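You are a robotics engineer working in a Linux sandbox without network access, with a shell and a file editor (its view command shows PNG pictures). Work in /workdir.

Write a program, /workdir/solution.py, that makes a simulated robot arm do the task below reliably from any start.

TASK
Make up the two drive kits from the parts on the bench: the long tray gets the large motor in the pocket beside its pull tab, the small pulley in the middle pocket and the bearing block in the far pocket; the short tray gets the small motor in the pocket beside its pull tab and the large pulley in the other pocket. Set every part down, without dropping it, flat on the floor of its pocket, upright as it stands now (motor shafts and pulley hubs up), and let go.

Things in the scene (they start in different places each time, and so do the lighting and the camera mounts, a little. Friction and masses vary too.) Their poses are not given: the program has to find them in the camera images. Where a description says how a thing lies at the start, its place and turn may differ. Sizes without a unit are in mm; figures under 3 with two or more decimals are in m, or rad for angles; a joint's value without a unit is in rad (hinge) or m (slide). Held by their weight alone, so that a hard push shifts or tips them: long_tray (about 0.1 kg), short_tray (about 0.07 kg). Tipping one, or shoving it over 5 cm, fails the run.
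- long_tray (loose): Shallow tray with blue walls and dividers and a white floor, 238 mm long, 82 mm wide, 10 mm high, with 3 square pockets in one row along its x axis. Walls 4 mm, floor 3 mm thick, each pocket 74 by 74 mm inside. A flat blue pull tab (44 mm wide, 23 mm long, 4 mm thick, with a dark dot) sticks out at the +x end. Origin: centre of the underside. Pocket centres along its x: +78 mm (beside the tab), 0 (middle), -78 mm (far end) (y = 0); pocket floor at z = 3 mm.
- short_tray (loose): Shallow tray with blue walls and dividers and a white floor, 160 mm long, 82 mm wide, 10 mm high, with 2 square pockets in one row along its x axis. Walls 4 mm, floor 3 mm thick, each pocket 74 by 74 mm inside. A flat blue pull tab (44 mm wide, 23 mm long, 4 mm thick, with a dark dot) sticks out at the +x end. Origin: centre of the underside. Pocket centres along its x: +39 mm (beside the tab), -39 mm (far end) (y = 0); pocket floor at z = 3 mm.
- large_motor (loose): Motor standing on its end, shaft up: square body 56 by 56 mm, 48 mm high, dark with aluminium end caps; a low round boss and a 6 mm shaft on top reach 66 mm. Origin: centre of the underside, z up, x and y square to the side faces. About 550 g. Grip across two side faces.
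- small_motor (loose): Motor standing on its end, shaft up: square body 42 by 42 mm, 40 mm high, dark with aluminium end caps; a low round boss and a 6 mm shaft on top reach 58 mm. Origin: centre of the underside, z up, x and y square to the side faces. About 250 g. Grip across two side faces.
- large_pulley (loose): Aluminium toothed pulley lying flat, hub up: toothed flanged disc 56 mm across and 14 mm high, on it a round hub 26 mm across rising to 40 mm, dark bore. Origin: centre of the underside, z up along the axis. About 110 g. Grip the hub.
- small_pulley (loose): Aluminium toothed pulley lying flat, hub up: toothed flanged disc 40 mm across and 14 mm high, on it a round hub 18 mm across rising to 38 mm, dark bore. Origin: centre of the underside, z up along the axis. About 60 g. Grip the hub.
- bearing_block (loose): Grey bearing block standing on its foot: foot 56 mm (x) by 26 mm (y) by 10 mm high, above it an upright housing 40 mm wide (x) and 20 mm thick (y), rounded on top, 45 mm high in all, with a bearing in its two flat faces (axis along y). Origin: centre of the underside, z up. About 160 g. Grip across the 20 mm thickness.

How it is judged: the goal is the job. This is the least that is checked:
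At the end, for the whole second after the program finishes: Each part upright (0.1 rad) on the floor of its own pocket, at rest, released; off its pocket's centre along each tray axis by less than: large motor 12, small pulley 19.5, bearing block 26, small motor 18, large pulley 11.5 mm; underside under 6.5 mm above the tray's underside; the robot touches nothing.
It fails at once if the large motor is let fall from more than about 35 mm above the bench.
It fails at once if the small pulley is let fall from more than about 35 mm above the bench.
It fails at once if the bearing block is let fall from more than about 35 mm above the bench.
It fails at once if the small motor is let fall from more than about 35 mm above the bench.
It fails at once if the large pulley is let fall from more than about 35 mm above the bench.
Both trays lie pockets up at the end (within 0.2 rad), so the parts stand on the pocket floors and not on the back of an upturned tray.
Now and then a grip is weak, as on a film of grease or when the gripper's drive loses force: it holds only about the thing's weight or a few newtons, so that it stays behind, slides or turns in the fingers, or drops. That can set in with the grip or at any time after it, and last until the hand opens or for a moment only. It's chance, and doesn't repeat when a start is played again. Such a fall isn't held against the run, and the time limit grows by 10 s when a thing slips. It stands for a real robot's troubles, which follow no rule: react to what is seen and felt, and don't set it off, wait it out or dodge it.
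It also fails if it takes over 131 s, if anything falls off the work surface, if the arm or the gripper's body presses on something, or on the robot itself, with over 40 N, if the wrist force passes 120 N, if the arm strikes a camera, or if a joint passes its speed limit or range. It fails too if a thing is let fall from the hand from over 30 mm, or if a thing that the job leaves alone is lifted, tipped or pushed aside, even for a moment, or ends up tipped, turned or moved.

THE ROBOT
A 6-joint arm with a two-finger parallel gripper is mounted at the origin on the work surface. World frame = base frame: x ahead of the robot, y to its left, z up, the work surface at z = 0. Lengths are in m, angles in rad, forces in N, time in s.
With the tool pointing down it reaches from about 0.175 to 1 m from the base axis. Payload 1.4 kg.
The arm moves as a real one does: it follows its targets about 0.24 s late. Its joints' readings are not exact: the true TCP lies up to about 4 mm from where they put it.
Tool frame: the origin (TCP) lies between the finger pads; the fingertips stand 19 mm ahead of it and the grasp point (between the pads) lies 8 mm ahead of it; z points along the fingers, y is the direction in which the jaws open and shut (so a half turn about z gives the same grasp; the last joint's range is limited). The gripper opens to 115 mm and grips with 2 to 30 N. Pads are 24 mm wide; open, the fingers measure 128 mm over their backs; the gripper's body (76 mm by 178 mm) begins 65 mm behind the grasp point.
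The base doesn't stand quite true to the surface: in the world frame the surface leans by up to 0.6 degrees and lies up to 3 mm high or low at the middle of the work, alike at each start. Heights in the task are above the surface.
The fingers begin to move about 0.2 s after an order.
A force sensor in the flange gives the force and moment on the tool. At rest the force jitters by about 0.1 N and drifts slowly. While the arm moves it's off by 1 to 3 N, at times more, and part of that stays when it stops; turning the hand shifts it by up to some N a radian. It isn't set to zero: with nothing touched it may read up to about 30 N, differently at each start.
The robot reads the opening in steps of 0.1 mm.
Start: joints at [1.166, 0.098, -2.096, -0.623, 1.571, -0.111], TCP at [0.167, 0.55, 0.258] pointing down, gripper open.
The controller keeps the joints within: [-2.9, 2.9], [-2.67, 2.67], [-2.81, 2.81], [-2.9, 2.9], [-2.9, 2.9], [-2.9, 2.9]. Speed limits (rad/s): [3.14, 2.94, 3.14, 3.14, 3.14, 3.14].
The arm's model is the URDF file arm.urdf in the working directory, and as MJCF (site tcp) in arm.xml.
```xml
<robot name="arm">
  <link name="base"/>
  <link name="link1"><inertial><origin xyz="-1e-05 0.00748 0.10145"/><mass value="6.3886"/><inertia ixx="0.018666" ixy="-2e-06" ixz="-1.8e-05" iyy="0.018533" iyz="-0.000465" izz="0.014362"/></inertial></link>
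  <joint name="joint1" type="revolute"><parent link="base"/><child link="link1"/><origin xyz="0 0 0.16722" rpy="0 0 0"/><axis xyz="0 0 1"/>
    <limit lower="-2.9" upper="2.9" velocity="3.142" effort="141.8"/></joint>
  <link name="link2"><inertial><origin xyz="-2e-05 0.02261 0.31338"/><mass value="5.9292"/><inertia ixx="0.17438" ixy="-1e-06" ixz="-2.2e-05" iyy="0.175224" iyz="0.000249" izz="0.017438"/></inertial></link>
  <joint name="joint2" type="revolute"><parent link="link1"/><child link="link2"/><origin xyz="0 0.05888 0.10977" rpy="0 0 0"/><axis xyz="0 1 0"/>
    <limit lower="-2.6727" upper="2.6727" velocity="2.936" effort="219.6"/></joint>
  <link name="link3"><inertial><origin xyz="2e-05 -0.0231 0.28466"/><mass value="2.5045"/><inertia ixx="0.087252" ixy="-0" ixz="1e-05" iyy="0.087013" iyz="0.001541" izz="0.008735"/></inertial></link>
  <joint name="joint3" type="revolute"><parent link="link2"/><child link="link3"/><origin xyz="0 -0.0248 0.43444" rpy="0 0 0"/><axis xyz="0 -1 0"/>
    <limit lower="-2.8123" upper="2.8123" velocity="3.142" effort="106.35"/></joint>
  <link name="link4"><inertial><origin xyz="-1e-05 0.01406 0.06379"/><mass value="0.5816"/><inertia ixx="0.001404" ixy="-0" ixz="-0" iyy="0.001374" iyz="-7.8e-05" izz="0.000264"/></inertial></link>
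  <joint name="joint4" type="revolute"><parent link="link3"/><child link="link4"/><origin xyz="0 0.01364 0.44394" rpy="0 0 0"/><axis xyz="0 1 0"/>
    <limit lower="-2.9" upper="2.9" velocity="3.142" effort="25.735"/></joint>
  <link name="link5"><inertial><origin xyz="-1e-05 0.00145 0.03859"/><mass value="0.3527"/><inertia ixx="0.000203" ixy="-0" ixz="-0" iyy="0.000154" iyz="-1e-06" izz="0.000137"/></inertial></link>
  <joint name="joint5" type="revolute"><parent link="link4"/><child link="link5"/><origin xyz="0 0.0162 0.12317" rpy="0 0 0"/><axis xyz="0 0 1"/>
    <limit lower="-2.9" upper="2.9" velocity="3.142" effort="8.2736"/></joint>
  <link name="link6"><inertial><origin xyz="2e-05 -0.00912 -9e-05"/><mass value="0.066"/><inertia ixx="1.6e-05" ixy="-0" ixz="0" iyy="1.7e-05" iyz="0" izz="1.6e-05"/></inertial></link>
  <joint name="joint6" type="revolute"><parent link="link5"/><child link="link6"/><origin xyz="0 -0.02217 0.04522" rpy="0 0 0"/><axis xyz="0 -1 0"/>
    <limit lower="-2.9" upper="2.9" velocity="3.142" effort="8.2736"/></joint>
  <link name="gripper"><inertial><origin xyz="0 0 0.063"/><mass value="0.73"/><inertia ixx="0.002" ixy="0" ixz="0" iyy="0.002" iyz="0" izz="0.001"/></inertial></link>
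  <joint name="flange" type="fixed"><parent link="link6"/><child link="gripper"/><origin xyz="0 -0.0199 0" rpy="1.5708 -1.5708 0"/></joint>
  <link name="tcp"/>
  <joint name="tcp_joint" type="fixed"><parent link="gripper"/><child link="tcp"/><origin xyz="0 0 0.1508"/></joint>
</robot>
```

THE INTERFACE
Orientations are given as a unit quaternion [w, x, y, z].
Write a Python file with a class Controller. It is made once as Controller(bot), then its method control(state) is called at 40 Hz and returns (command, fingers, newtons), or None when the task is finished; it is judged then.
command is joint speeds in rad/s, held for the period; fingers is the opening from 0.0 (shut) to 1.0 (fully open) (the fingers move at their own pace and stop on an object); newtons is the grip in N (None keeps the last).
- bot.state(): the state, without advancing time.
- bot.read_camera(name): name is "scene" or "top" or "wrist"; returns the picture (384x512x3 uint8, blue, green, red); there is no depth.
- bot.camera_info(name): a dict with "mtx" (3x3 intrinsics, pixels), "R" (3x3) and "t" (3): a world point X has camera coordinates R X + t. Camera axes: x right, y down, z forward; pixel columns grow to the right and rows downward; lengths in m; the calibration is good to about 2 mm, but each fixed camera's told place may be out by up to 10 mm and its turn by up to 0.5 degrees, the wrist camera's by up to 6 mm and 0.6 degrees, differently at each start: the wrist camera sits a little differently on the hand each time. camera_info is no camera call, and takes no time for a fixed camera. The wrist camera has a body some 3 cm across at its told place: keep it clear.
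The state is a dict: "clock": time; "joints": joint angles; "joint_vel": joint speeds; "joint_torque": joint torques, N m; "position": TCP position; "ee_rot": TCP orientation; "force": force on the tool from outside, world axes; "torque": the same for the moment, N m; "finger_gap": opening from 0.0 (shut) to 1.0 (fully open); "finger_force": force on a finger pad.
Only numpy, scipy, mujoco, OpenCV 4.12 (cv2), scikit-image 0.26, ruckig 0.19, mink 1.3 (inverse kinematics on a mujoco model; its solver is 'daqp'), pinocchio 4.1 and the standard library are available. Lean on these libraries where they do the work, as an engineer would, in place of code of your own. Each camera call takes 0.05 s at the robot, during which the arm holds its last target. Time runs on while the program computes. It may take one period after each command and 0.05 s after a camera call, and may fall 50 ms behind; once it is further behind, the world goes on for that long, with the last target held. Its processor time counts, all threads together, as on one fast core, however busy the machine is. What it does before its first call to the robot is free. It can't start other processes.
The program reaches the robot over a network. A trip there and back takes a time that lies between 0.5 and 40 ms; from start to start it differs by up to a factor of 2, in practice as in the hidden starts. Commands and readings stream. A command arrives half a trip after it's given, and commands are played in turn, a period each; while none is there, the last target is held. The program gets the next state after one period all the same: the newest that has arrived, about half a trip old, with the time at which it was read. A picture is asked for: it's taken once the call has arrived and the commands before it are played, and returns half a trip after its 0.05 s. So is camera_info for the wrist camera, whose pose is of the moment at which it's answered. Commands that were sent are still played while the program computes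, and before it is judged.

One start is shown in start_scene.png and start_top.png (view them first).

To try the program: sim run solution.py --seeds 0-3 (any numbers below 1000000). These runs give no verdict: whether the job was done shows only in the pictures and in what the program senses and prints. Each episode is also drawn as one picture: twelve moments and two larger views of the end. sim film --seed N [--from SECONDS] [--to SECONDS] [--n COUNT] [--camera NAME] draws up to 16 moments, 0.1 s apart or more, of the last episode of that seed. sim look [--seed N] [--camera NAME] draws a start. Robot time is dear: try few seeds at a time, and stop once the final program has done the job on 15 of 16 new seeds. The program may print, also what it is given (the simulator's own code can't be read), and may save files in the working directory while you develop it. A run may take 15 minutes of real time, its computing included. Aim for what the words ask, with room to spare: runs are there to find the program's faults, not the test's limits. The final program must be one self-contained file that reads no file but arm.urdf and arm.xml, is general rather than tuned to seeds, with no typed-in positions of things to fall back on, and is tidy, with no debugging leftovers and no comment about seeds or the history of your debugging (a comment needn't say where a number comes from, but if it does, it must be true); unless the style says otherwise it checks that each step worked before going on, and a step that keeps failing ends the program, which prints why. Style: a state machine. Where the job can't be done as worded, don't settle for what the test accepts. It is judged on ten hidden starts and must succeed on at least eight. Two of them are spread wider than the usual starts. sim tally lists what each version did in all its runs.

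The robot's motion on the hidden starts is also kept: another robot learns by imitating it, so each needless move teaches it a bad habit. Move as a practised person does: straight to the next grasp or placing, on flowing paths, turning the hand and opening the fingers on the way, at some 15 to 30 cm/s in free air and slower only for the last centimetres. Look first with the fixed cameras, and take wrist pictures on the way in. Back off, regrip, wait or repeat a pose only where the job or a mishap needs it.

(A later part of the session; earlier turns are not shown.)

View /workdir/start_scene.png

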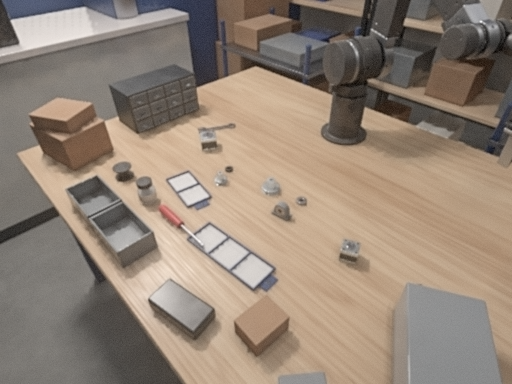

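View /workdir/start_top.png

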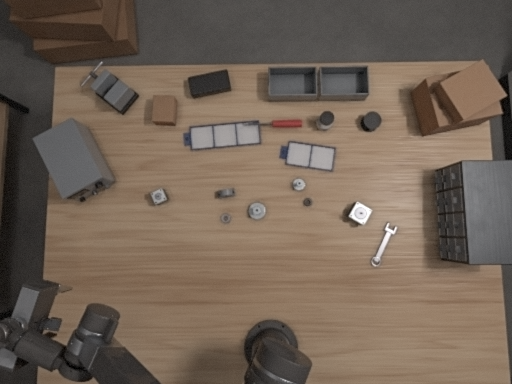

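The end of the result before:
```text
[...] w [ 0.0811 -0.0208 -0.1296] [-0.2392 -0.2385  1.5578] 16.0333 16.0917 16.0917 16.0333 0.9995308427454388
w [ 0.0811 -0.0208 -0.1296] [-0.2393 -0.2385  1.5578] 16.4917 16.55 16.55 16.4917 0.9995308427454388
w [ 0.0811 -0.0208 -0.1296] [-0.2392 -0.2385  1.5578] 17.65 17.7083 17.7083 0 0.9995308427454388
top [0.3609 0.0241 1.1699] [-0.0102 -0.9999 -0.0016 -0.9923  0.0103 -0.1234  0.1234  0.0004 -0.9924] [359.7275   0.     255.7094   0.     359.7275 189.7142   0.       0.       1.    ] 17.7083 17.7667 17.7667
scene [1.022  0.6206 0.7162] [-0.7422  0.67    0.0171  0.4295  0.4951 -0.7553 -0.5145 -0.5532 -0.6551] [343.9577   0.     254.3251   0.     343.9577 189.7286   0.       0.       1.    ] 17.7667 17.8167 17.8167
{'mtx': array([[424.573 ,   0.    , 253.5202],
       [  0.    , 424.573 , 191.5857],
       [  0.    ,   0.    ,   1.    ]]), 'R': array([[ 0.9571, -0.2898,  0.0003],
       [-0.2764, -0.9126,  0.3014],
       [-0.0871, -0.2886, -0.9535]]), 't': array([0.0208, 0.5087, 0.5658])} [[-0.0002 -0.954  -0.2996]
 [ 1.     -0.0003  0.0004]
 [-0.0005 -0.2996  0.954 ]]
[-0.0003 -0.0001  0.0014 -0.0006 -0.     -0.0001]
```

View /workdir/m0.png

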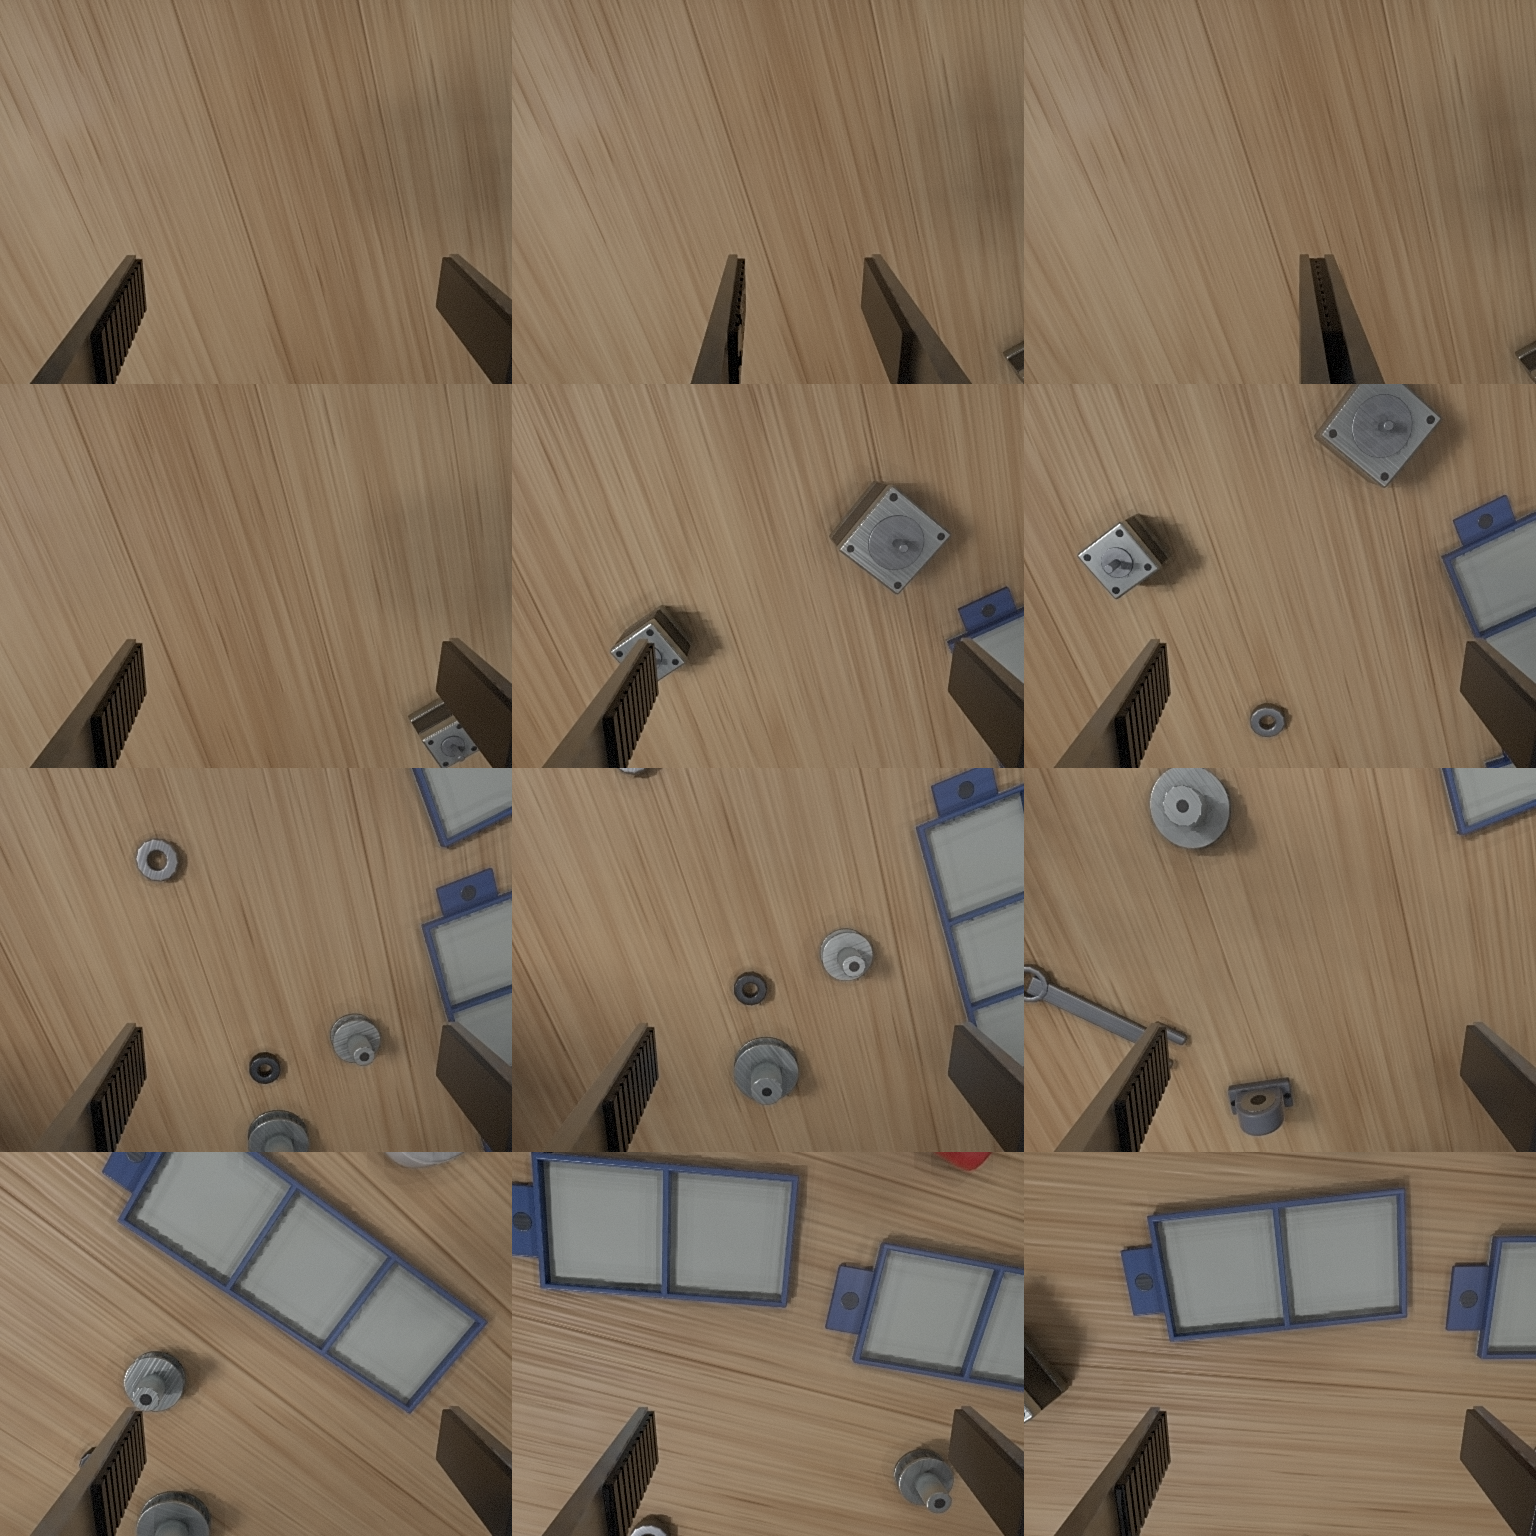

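```bash
cd /workdir; cat > dev/an2.py <<'EOF'
import pickle,glob,numpy as np,cv2
def feat(im):
    f=np.log(im.astype(np.float32)+6); w=f[...,2]-f[...,0]
    return cv2.cvtColor(np.clip(w*255/0.8+60,0,255).astype(np.uint8),cv2.COLOR_GRAY2BGR)
rows=[]
for n,f in enumerate(sorted(glob.glob('data/probe*'))):
    log,pics=pickle.load(open(f,'rb'))
    a=pics[0]['im'][90:260,110:430]; b=pics[1]['im'][100:290,110:430]
    a=np.vstack([a,b])
    rows.append(cv2.resize(np.hstack([a,feat(a)]),None,fx=2.5,fy=2.5,interpolation=cv2.INTER_CUBIC))
cv2.imwrite('m.png',np.vstack(rows))
ims=[p['im'] for p in pics if p['name']=='wrist']
sel=[ims[i] for i in (7,10,12,13)]
cv2.imwrite('m1.png',cv2.resize(np.vstack([np.hstack([s,feat(s)]) for s in sel]),None,fx=1.3,fy=1.3))
r=[]
for n,f in enumerate(sorted(glob.glob('data/probe*'))):
    log,pics=pickle.load(open(f,'rb'))
    ims=[p['im'] for p in pics if p['name']=='wrist']
    r.append(np.hstack([ims[0][240:,20:190],ims[0][240:,410:],ims[3][240:,260:380]]))
cv2.imwrite('m0.png',cv2.resize((255*(np.vstack(r)/255.)**.6).astype(np.uint8),None,fx=4,fy=4,interpolation=cv2.INTER_CUBIC))
EOF
python3 dev/an2.py
```

View /workdir/m.png

View /workdir/m1.png

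View /workdir/m0.png

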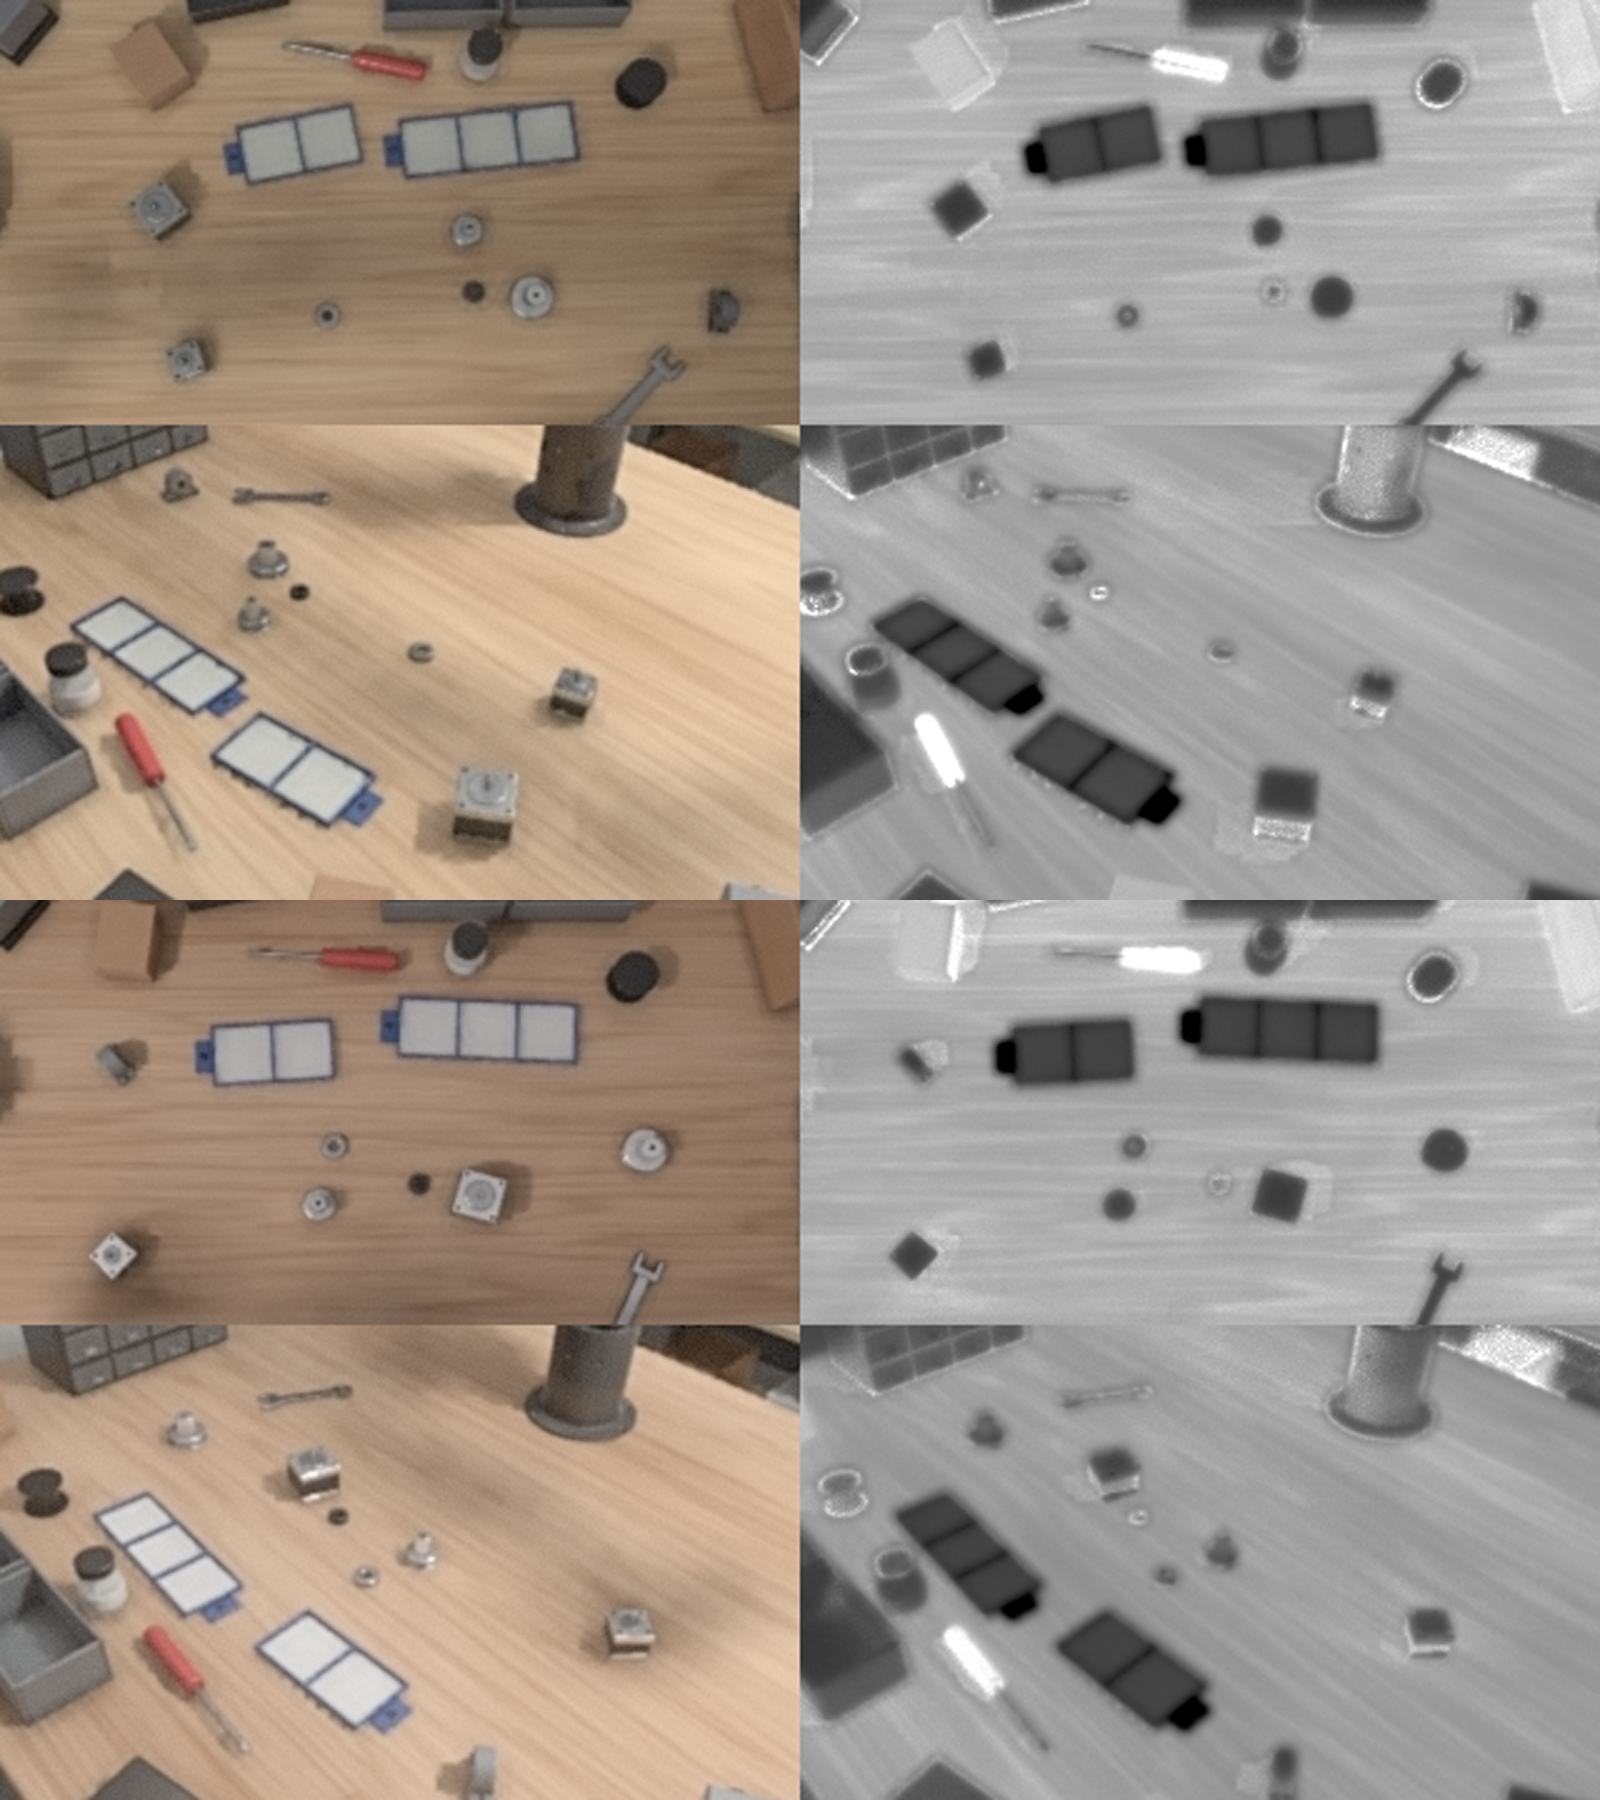

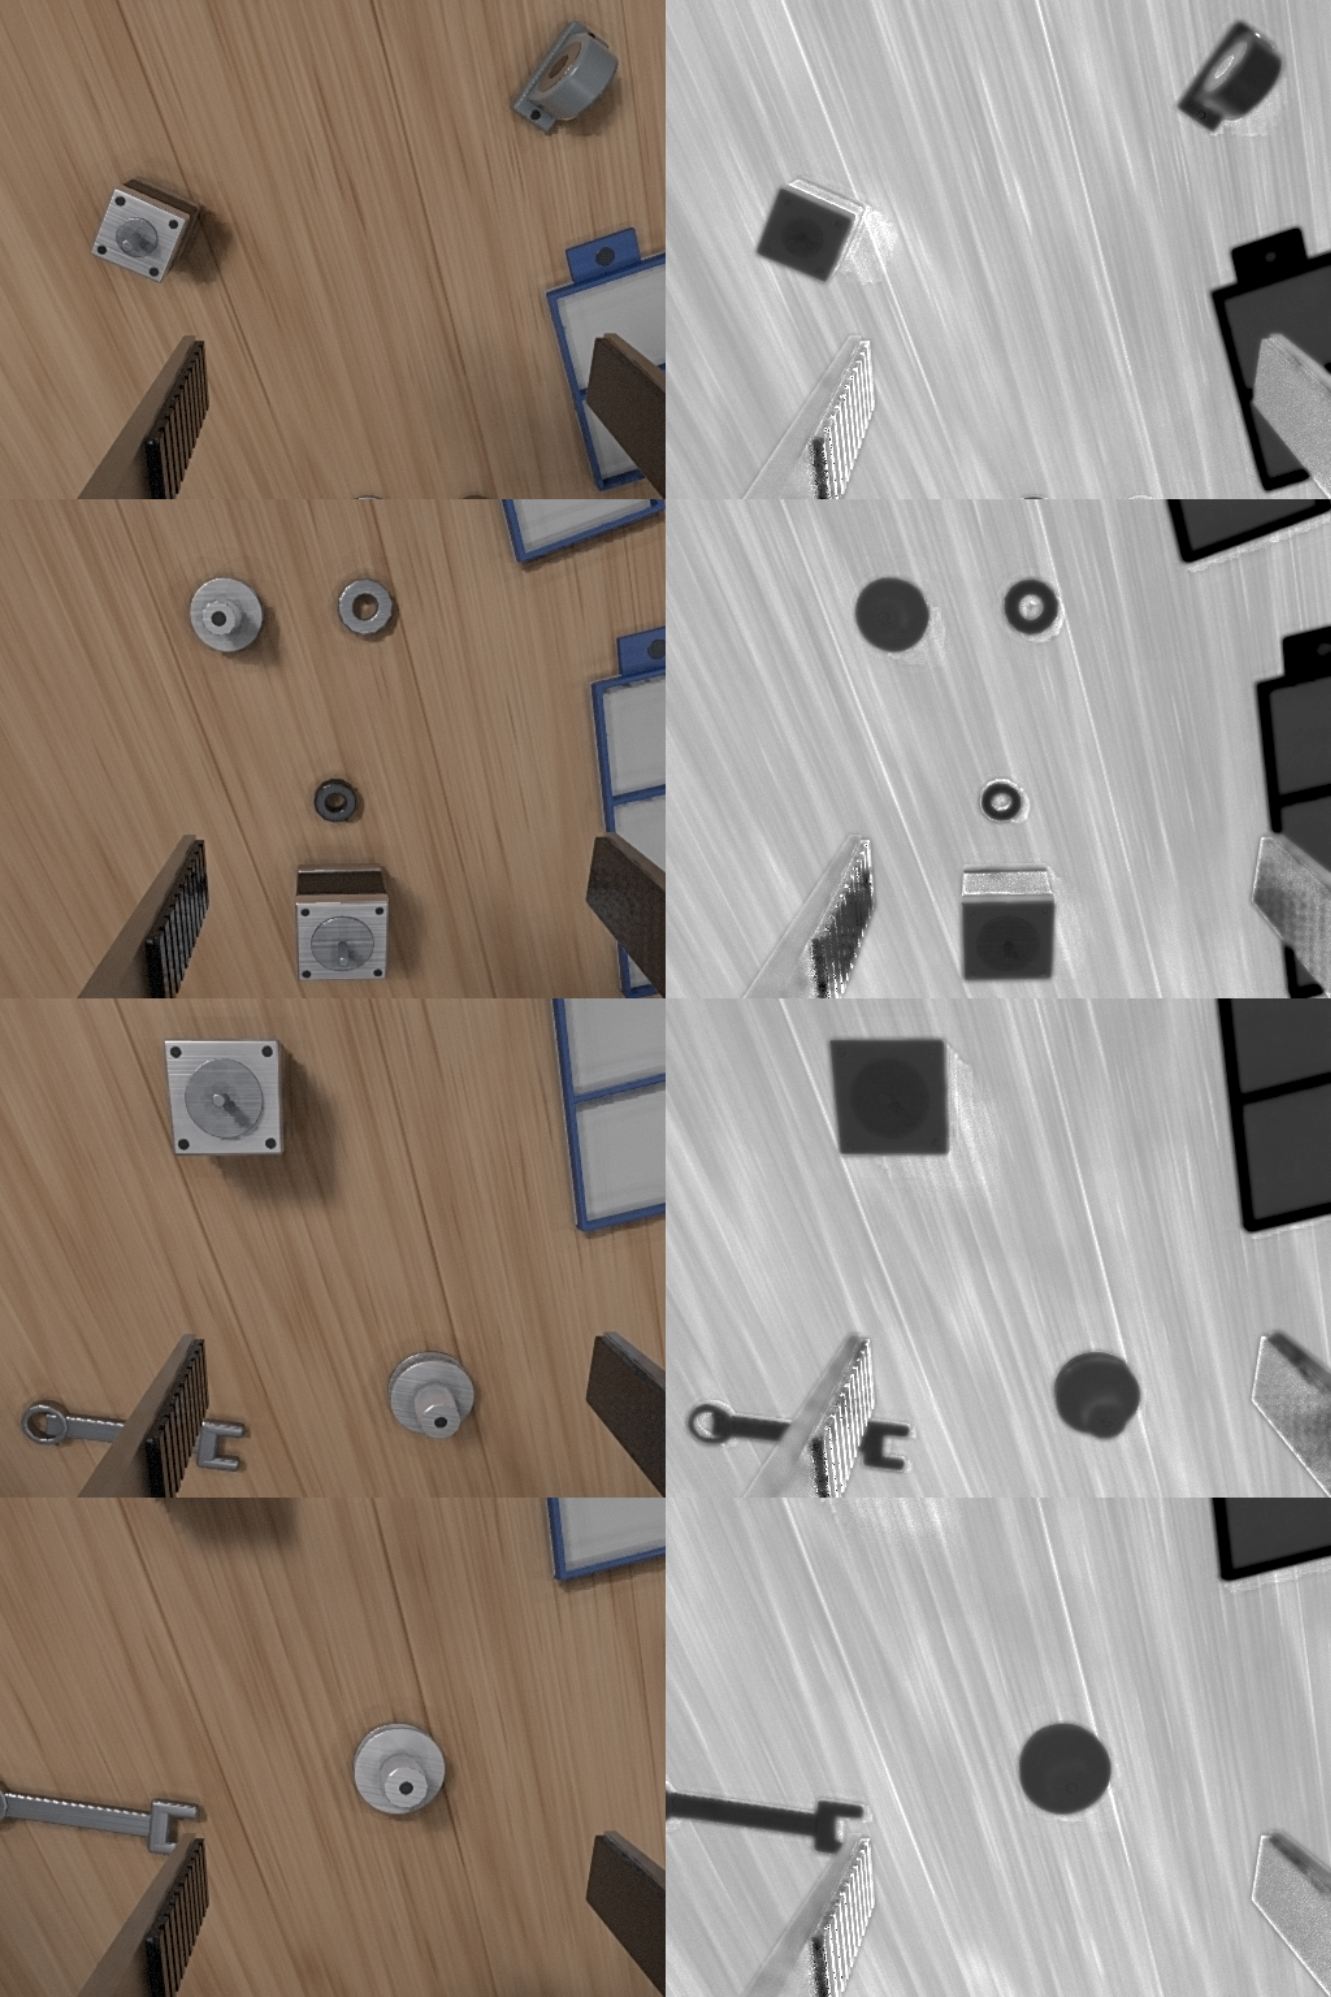

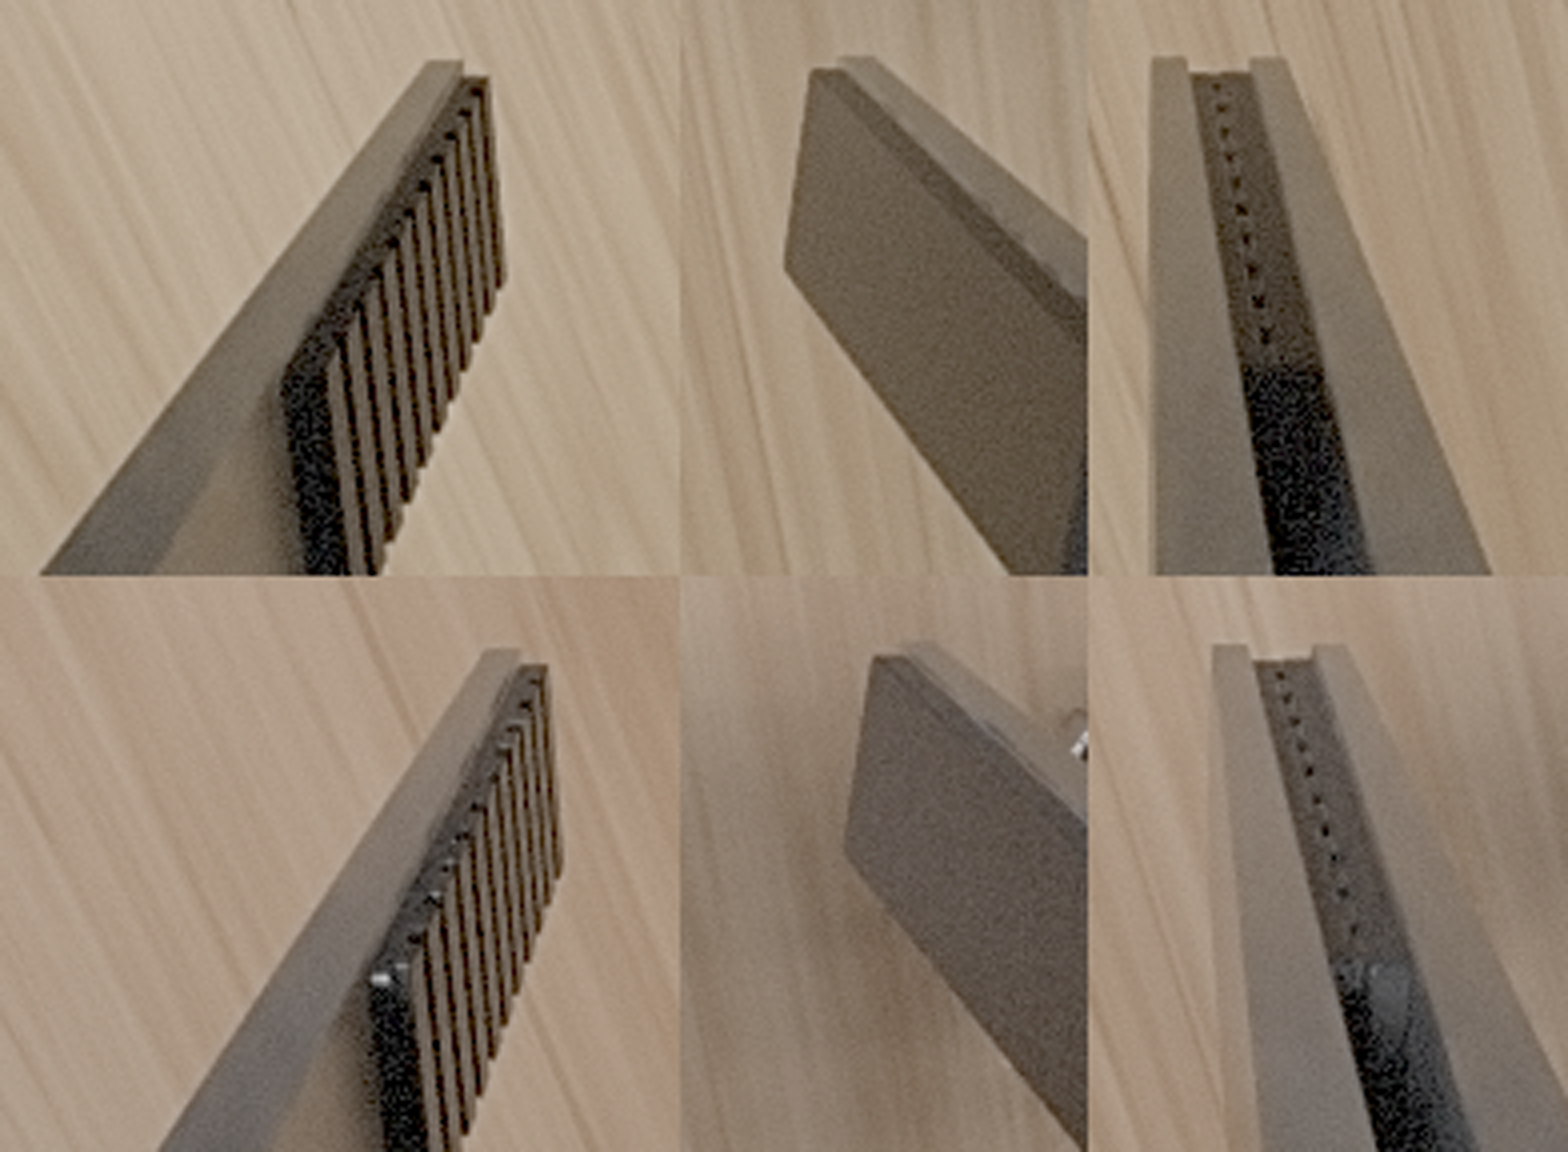

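```bash
cd /workdir; mkdir -p looks; time (for s in $(seq 0 47); do for c in top wrist; do p=$(sim look --seed $s --camera $c | sed 's/picture: //'); mv $p looks/${c}_$s.png; done; done); python3 -c "
import cv2,numpy as np
im=[cv2.imread(f'looks/top_{i}.png')[70:290,90:460] for i in range(6,38)]
cv2.imwrite('m.png',np.vstack([np.hstack(im[i:i+4]) for i in range(0,32,4)]))"
```

View /workdir/m.png

View /workdir/pics/film_2_0.png

```text

real	2m6.303s
user	0m3.498s
sys	0m1.083s
```

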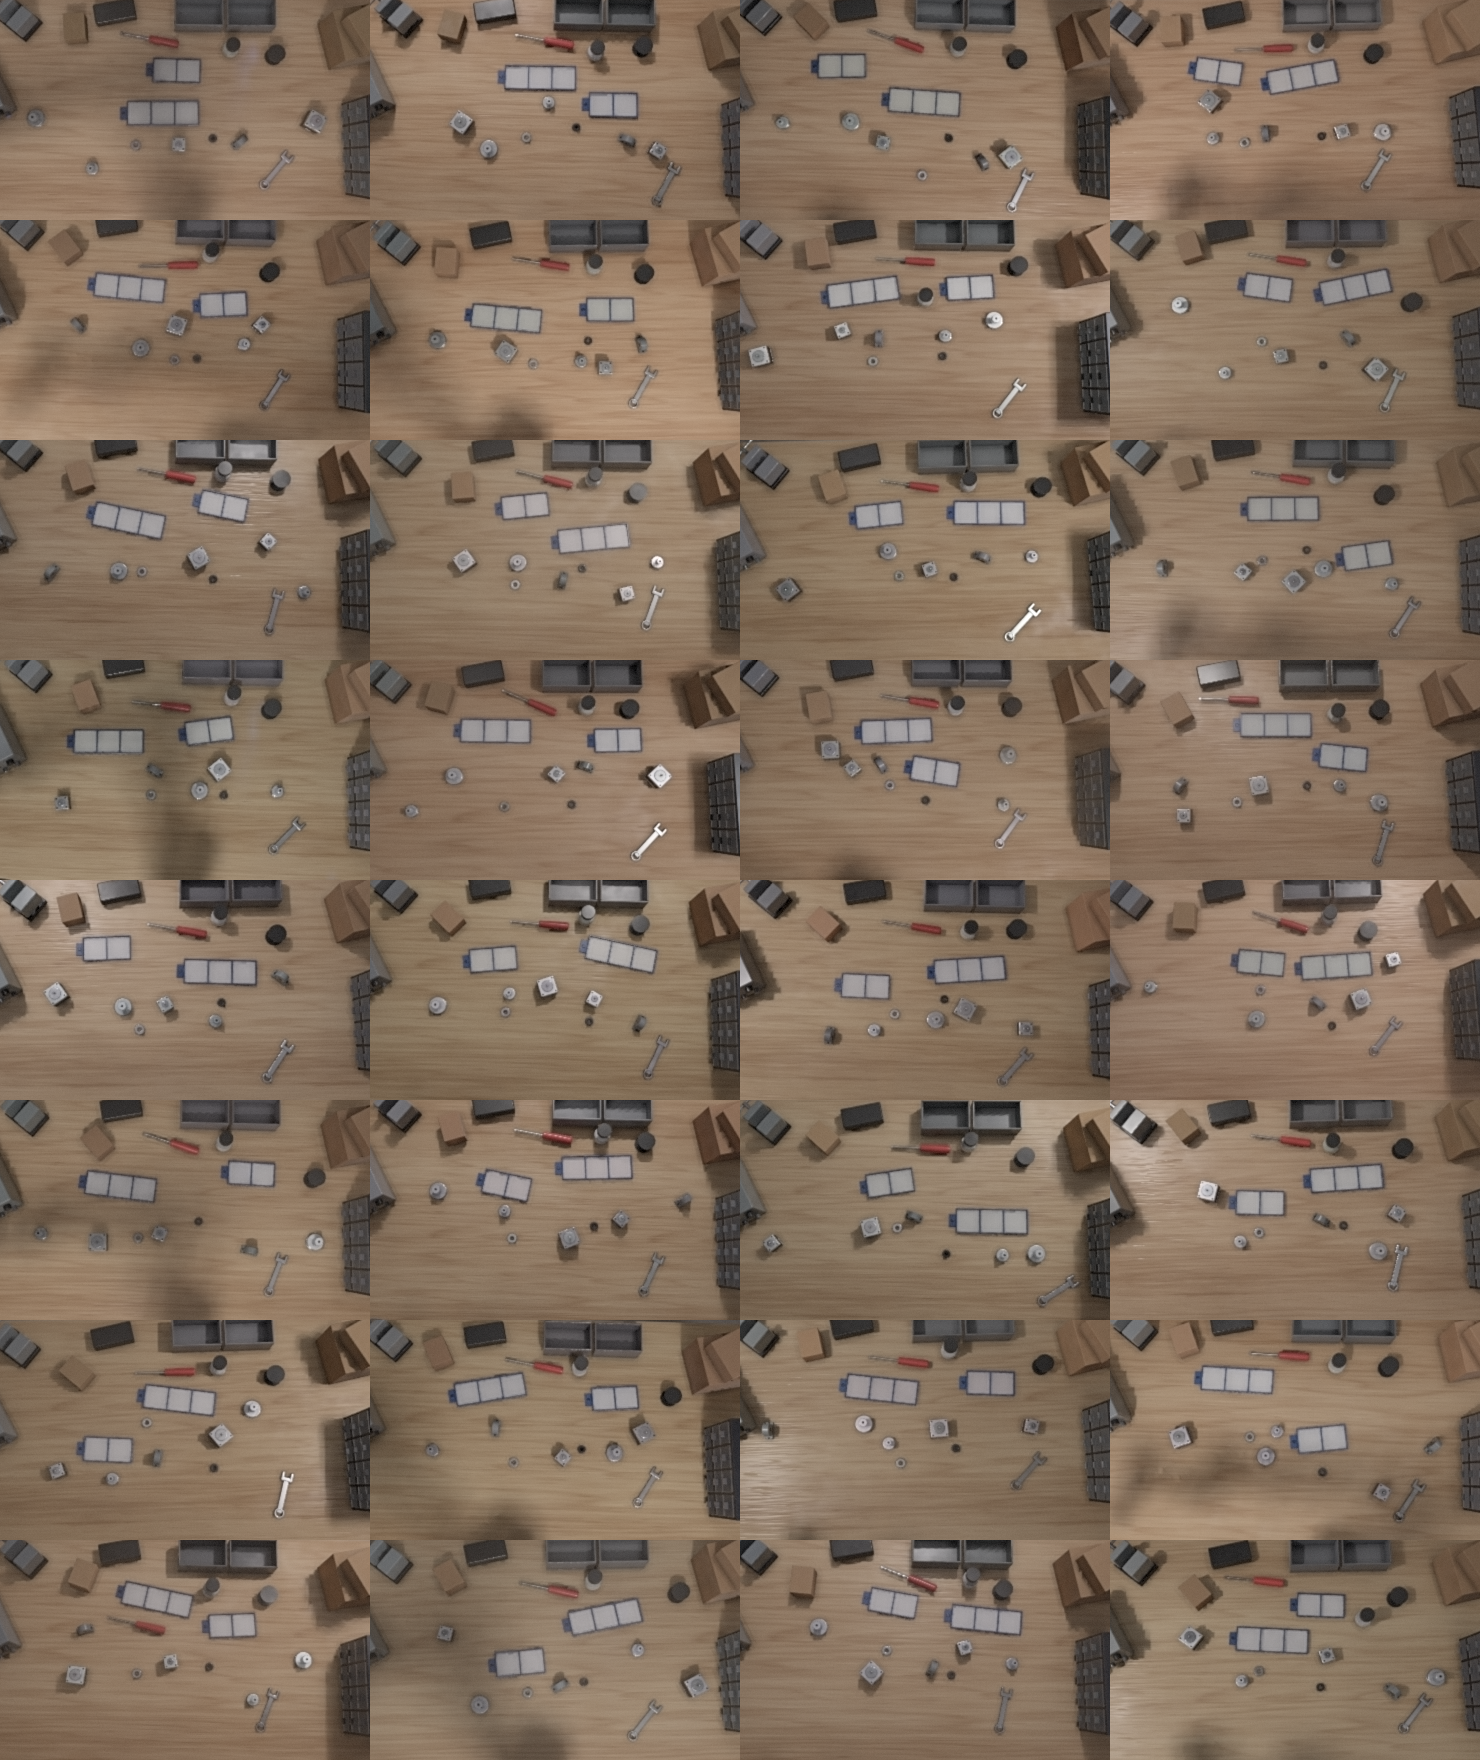

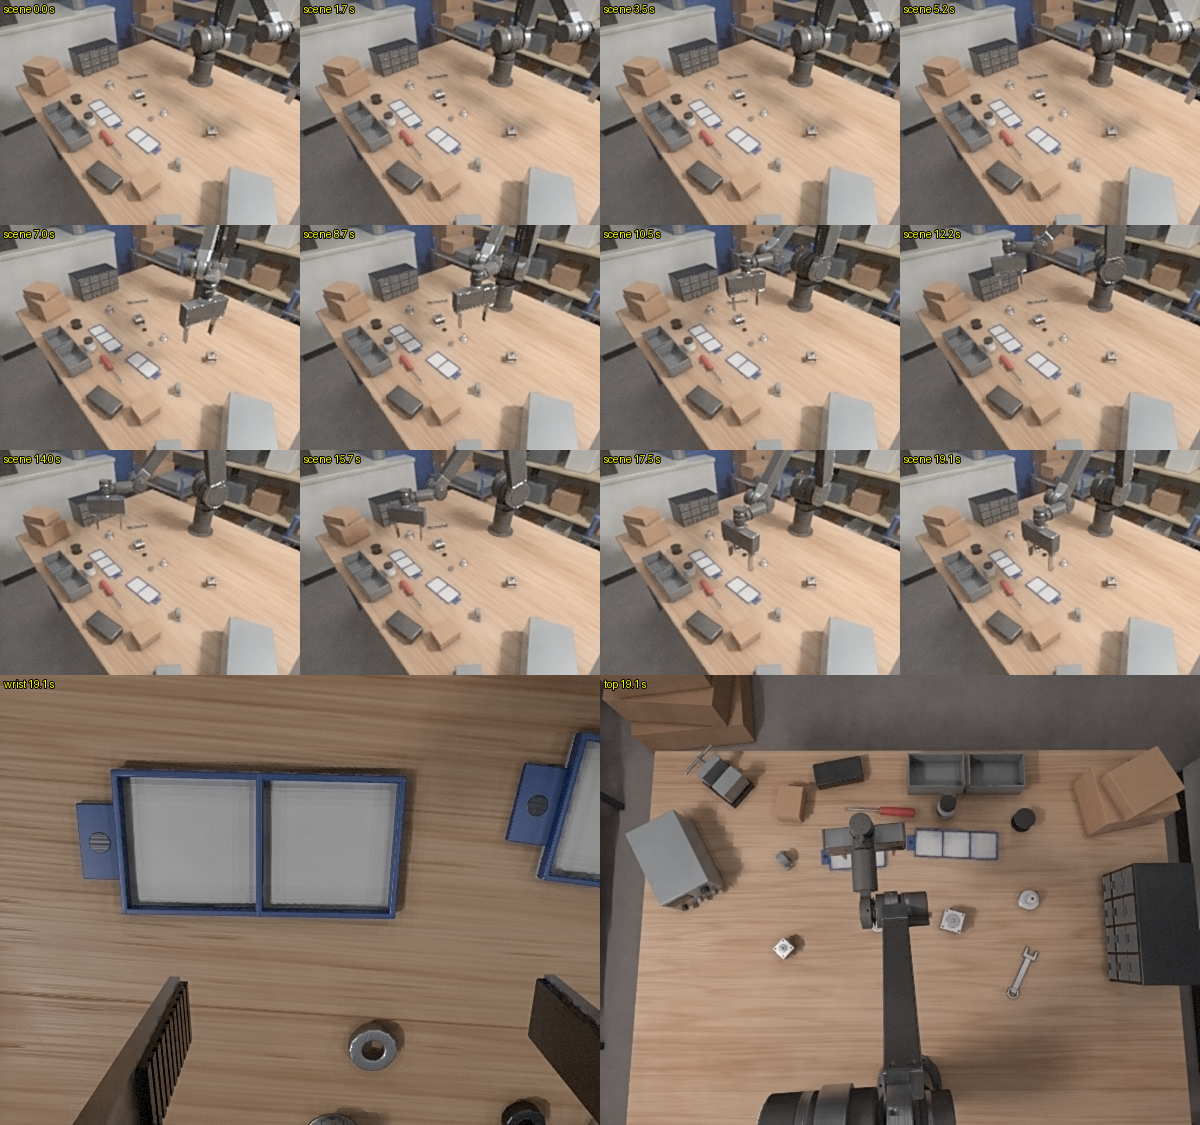

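```bash
cd /workdir; cat > dev/snap.py <<'EOF'
import pickle,os,time
class Controller:
    def __init__(s,bot): s.bot=bot
    def control(s,st):
        d={n:(s.bot.read_camera(n),s.bot.camera_info(n)) for n in ('top','scene')}
        pickle.dump(d,open(f'data/snap_{int(time.time()*1000)%10**8}_{os.getpid()}.pkl','wb'))
EOF
sim run dev/snap.py --seeds 12-17 | grep seed; sim run dev/snap.py --seeds 32-37 | grep 'ran'; ls data; python3 -c "
import cv2,numpy as np,pickle,glob
im=[pickle.load(open(f,'rb'))['scene'][0] for f in sorted(glob.glob('data/snap*'))]
cv2.imwrite('m.png',np.vstack([np.hstack(im[i:i+3]) for i in range(0,12,3)]))"
```

View /workdir/m.png

```text
seed 12: ran (1.41 s)
seed 13: ran (1.41 s)
seed 14: ran (1.41 s)
seed 15: ran (1.42 s)
seed 16: ran (1.41 s)
seed 17: ran (1.41 s)
seed 32: ran (1.41 s)
seed 33: ran (1.41 s)
seed 34: ran (1.41 s)
seed 35: ran (1.41 s)
seed 36: ran (1.41 s)
seed 37: ran (1.41 s)
probe_14582762_1393.pkl
probe_14583789_1392.pkl
snap_14923699_9992.pkl
snap_14923815_9994.pkl
snap_14923877_9989.pkl
snap_14923995_9993.pkl
snap_14925760_10202.pkl
snap_14925790_10205.pkl
snap_14928646_10315.pkl
snap_14928670_10321.pkl
snap_14928788_10318.pkl
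snap_14929084_10319.pkl
snap_14931013_10528.pkl
snap_14931367_10531.pkl
```

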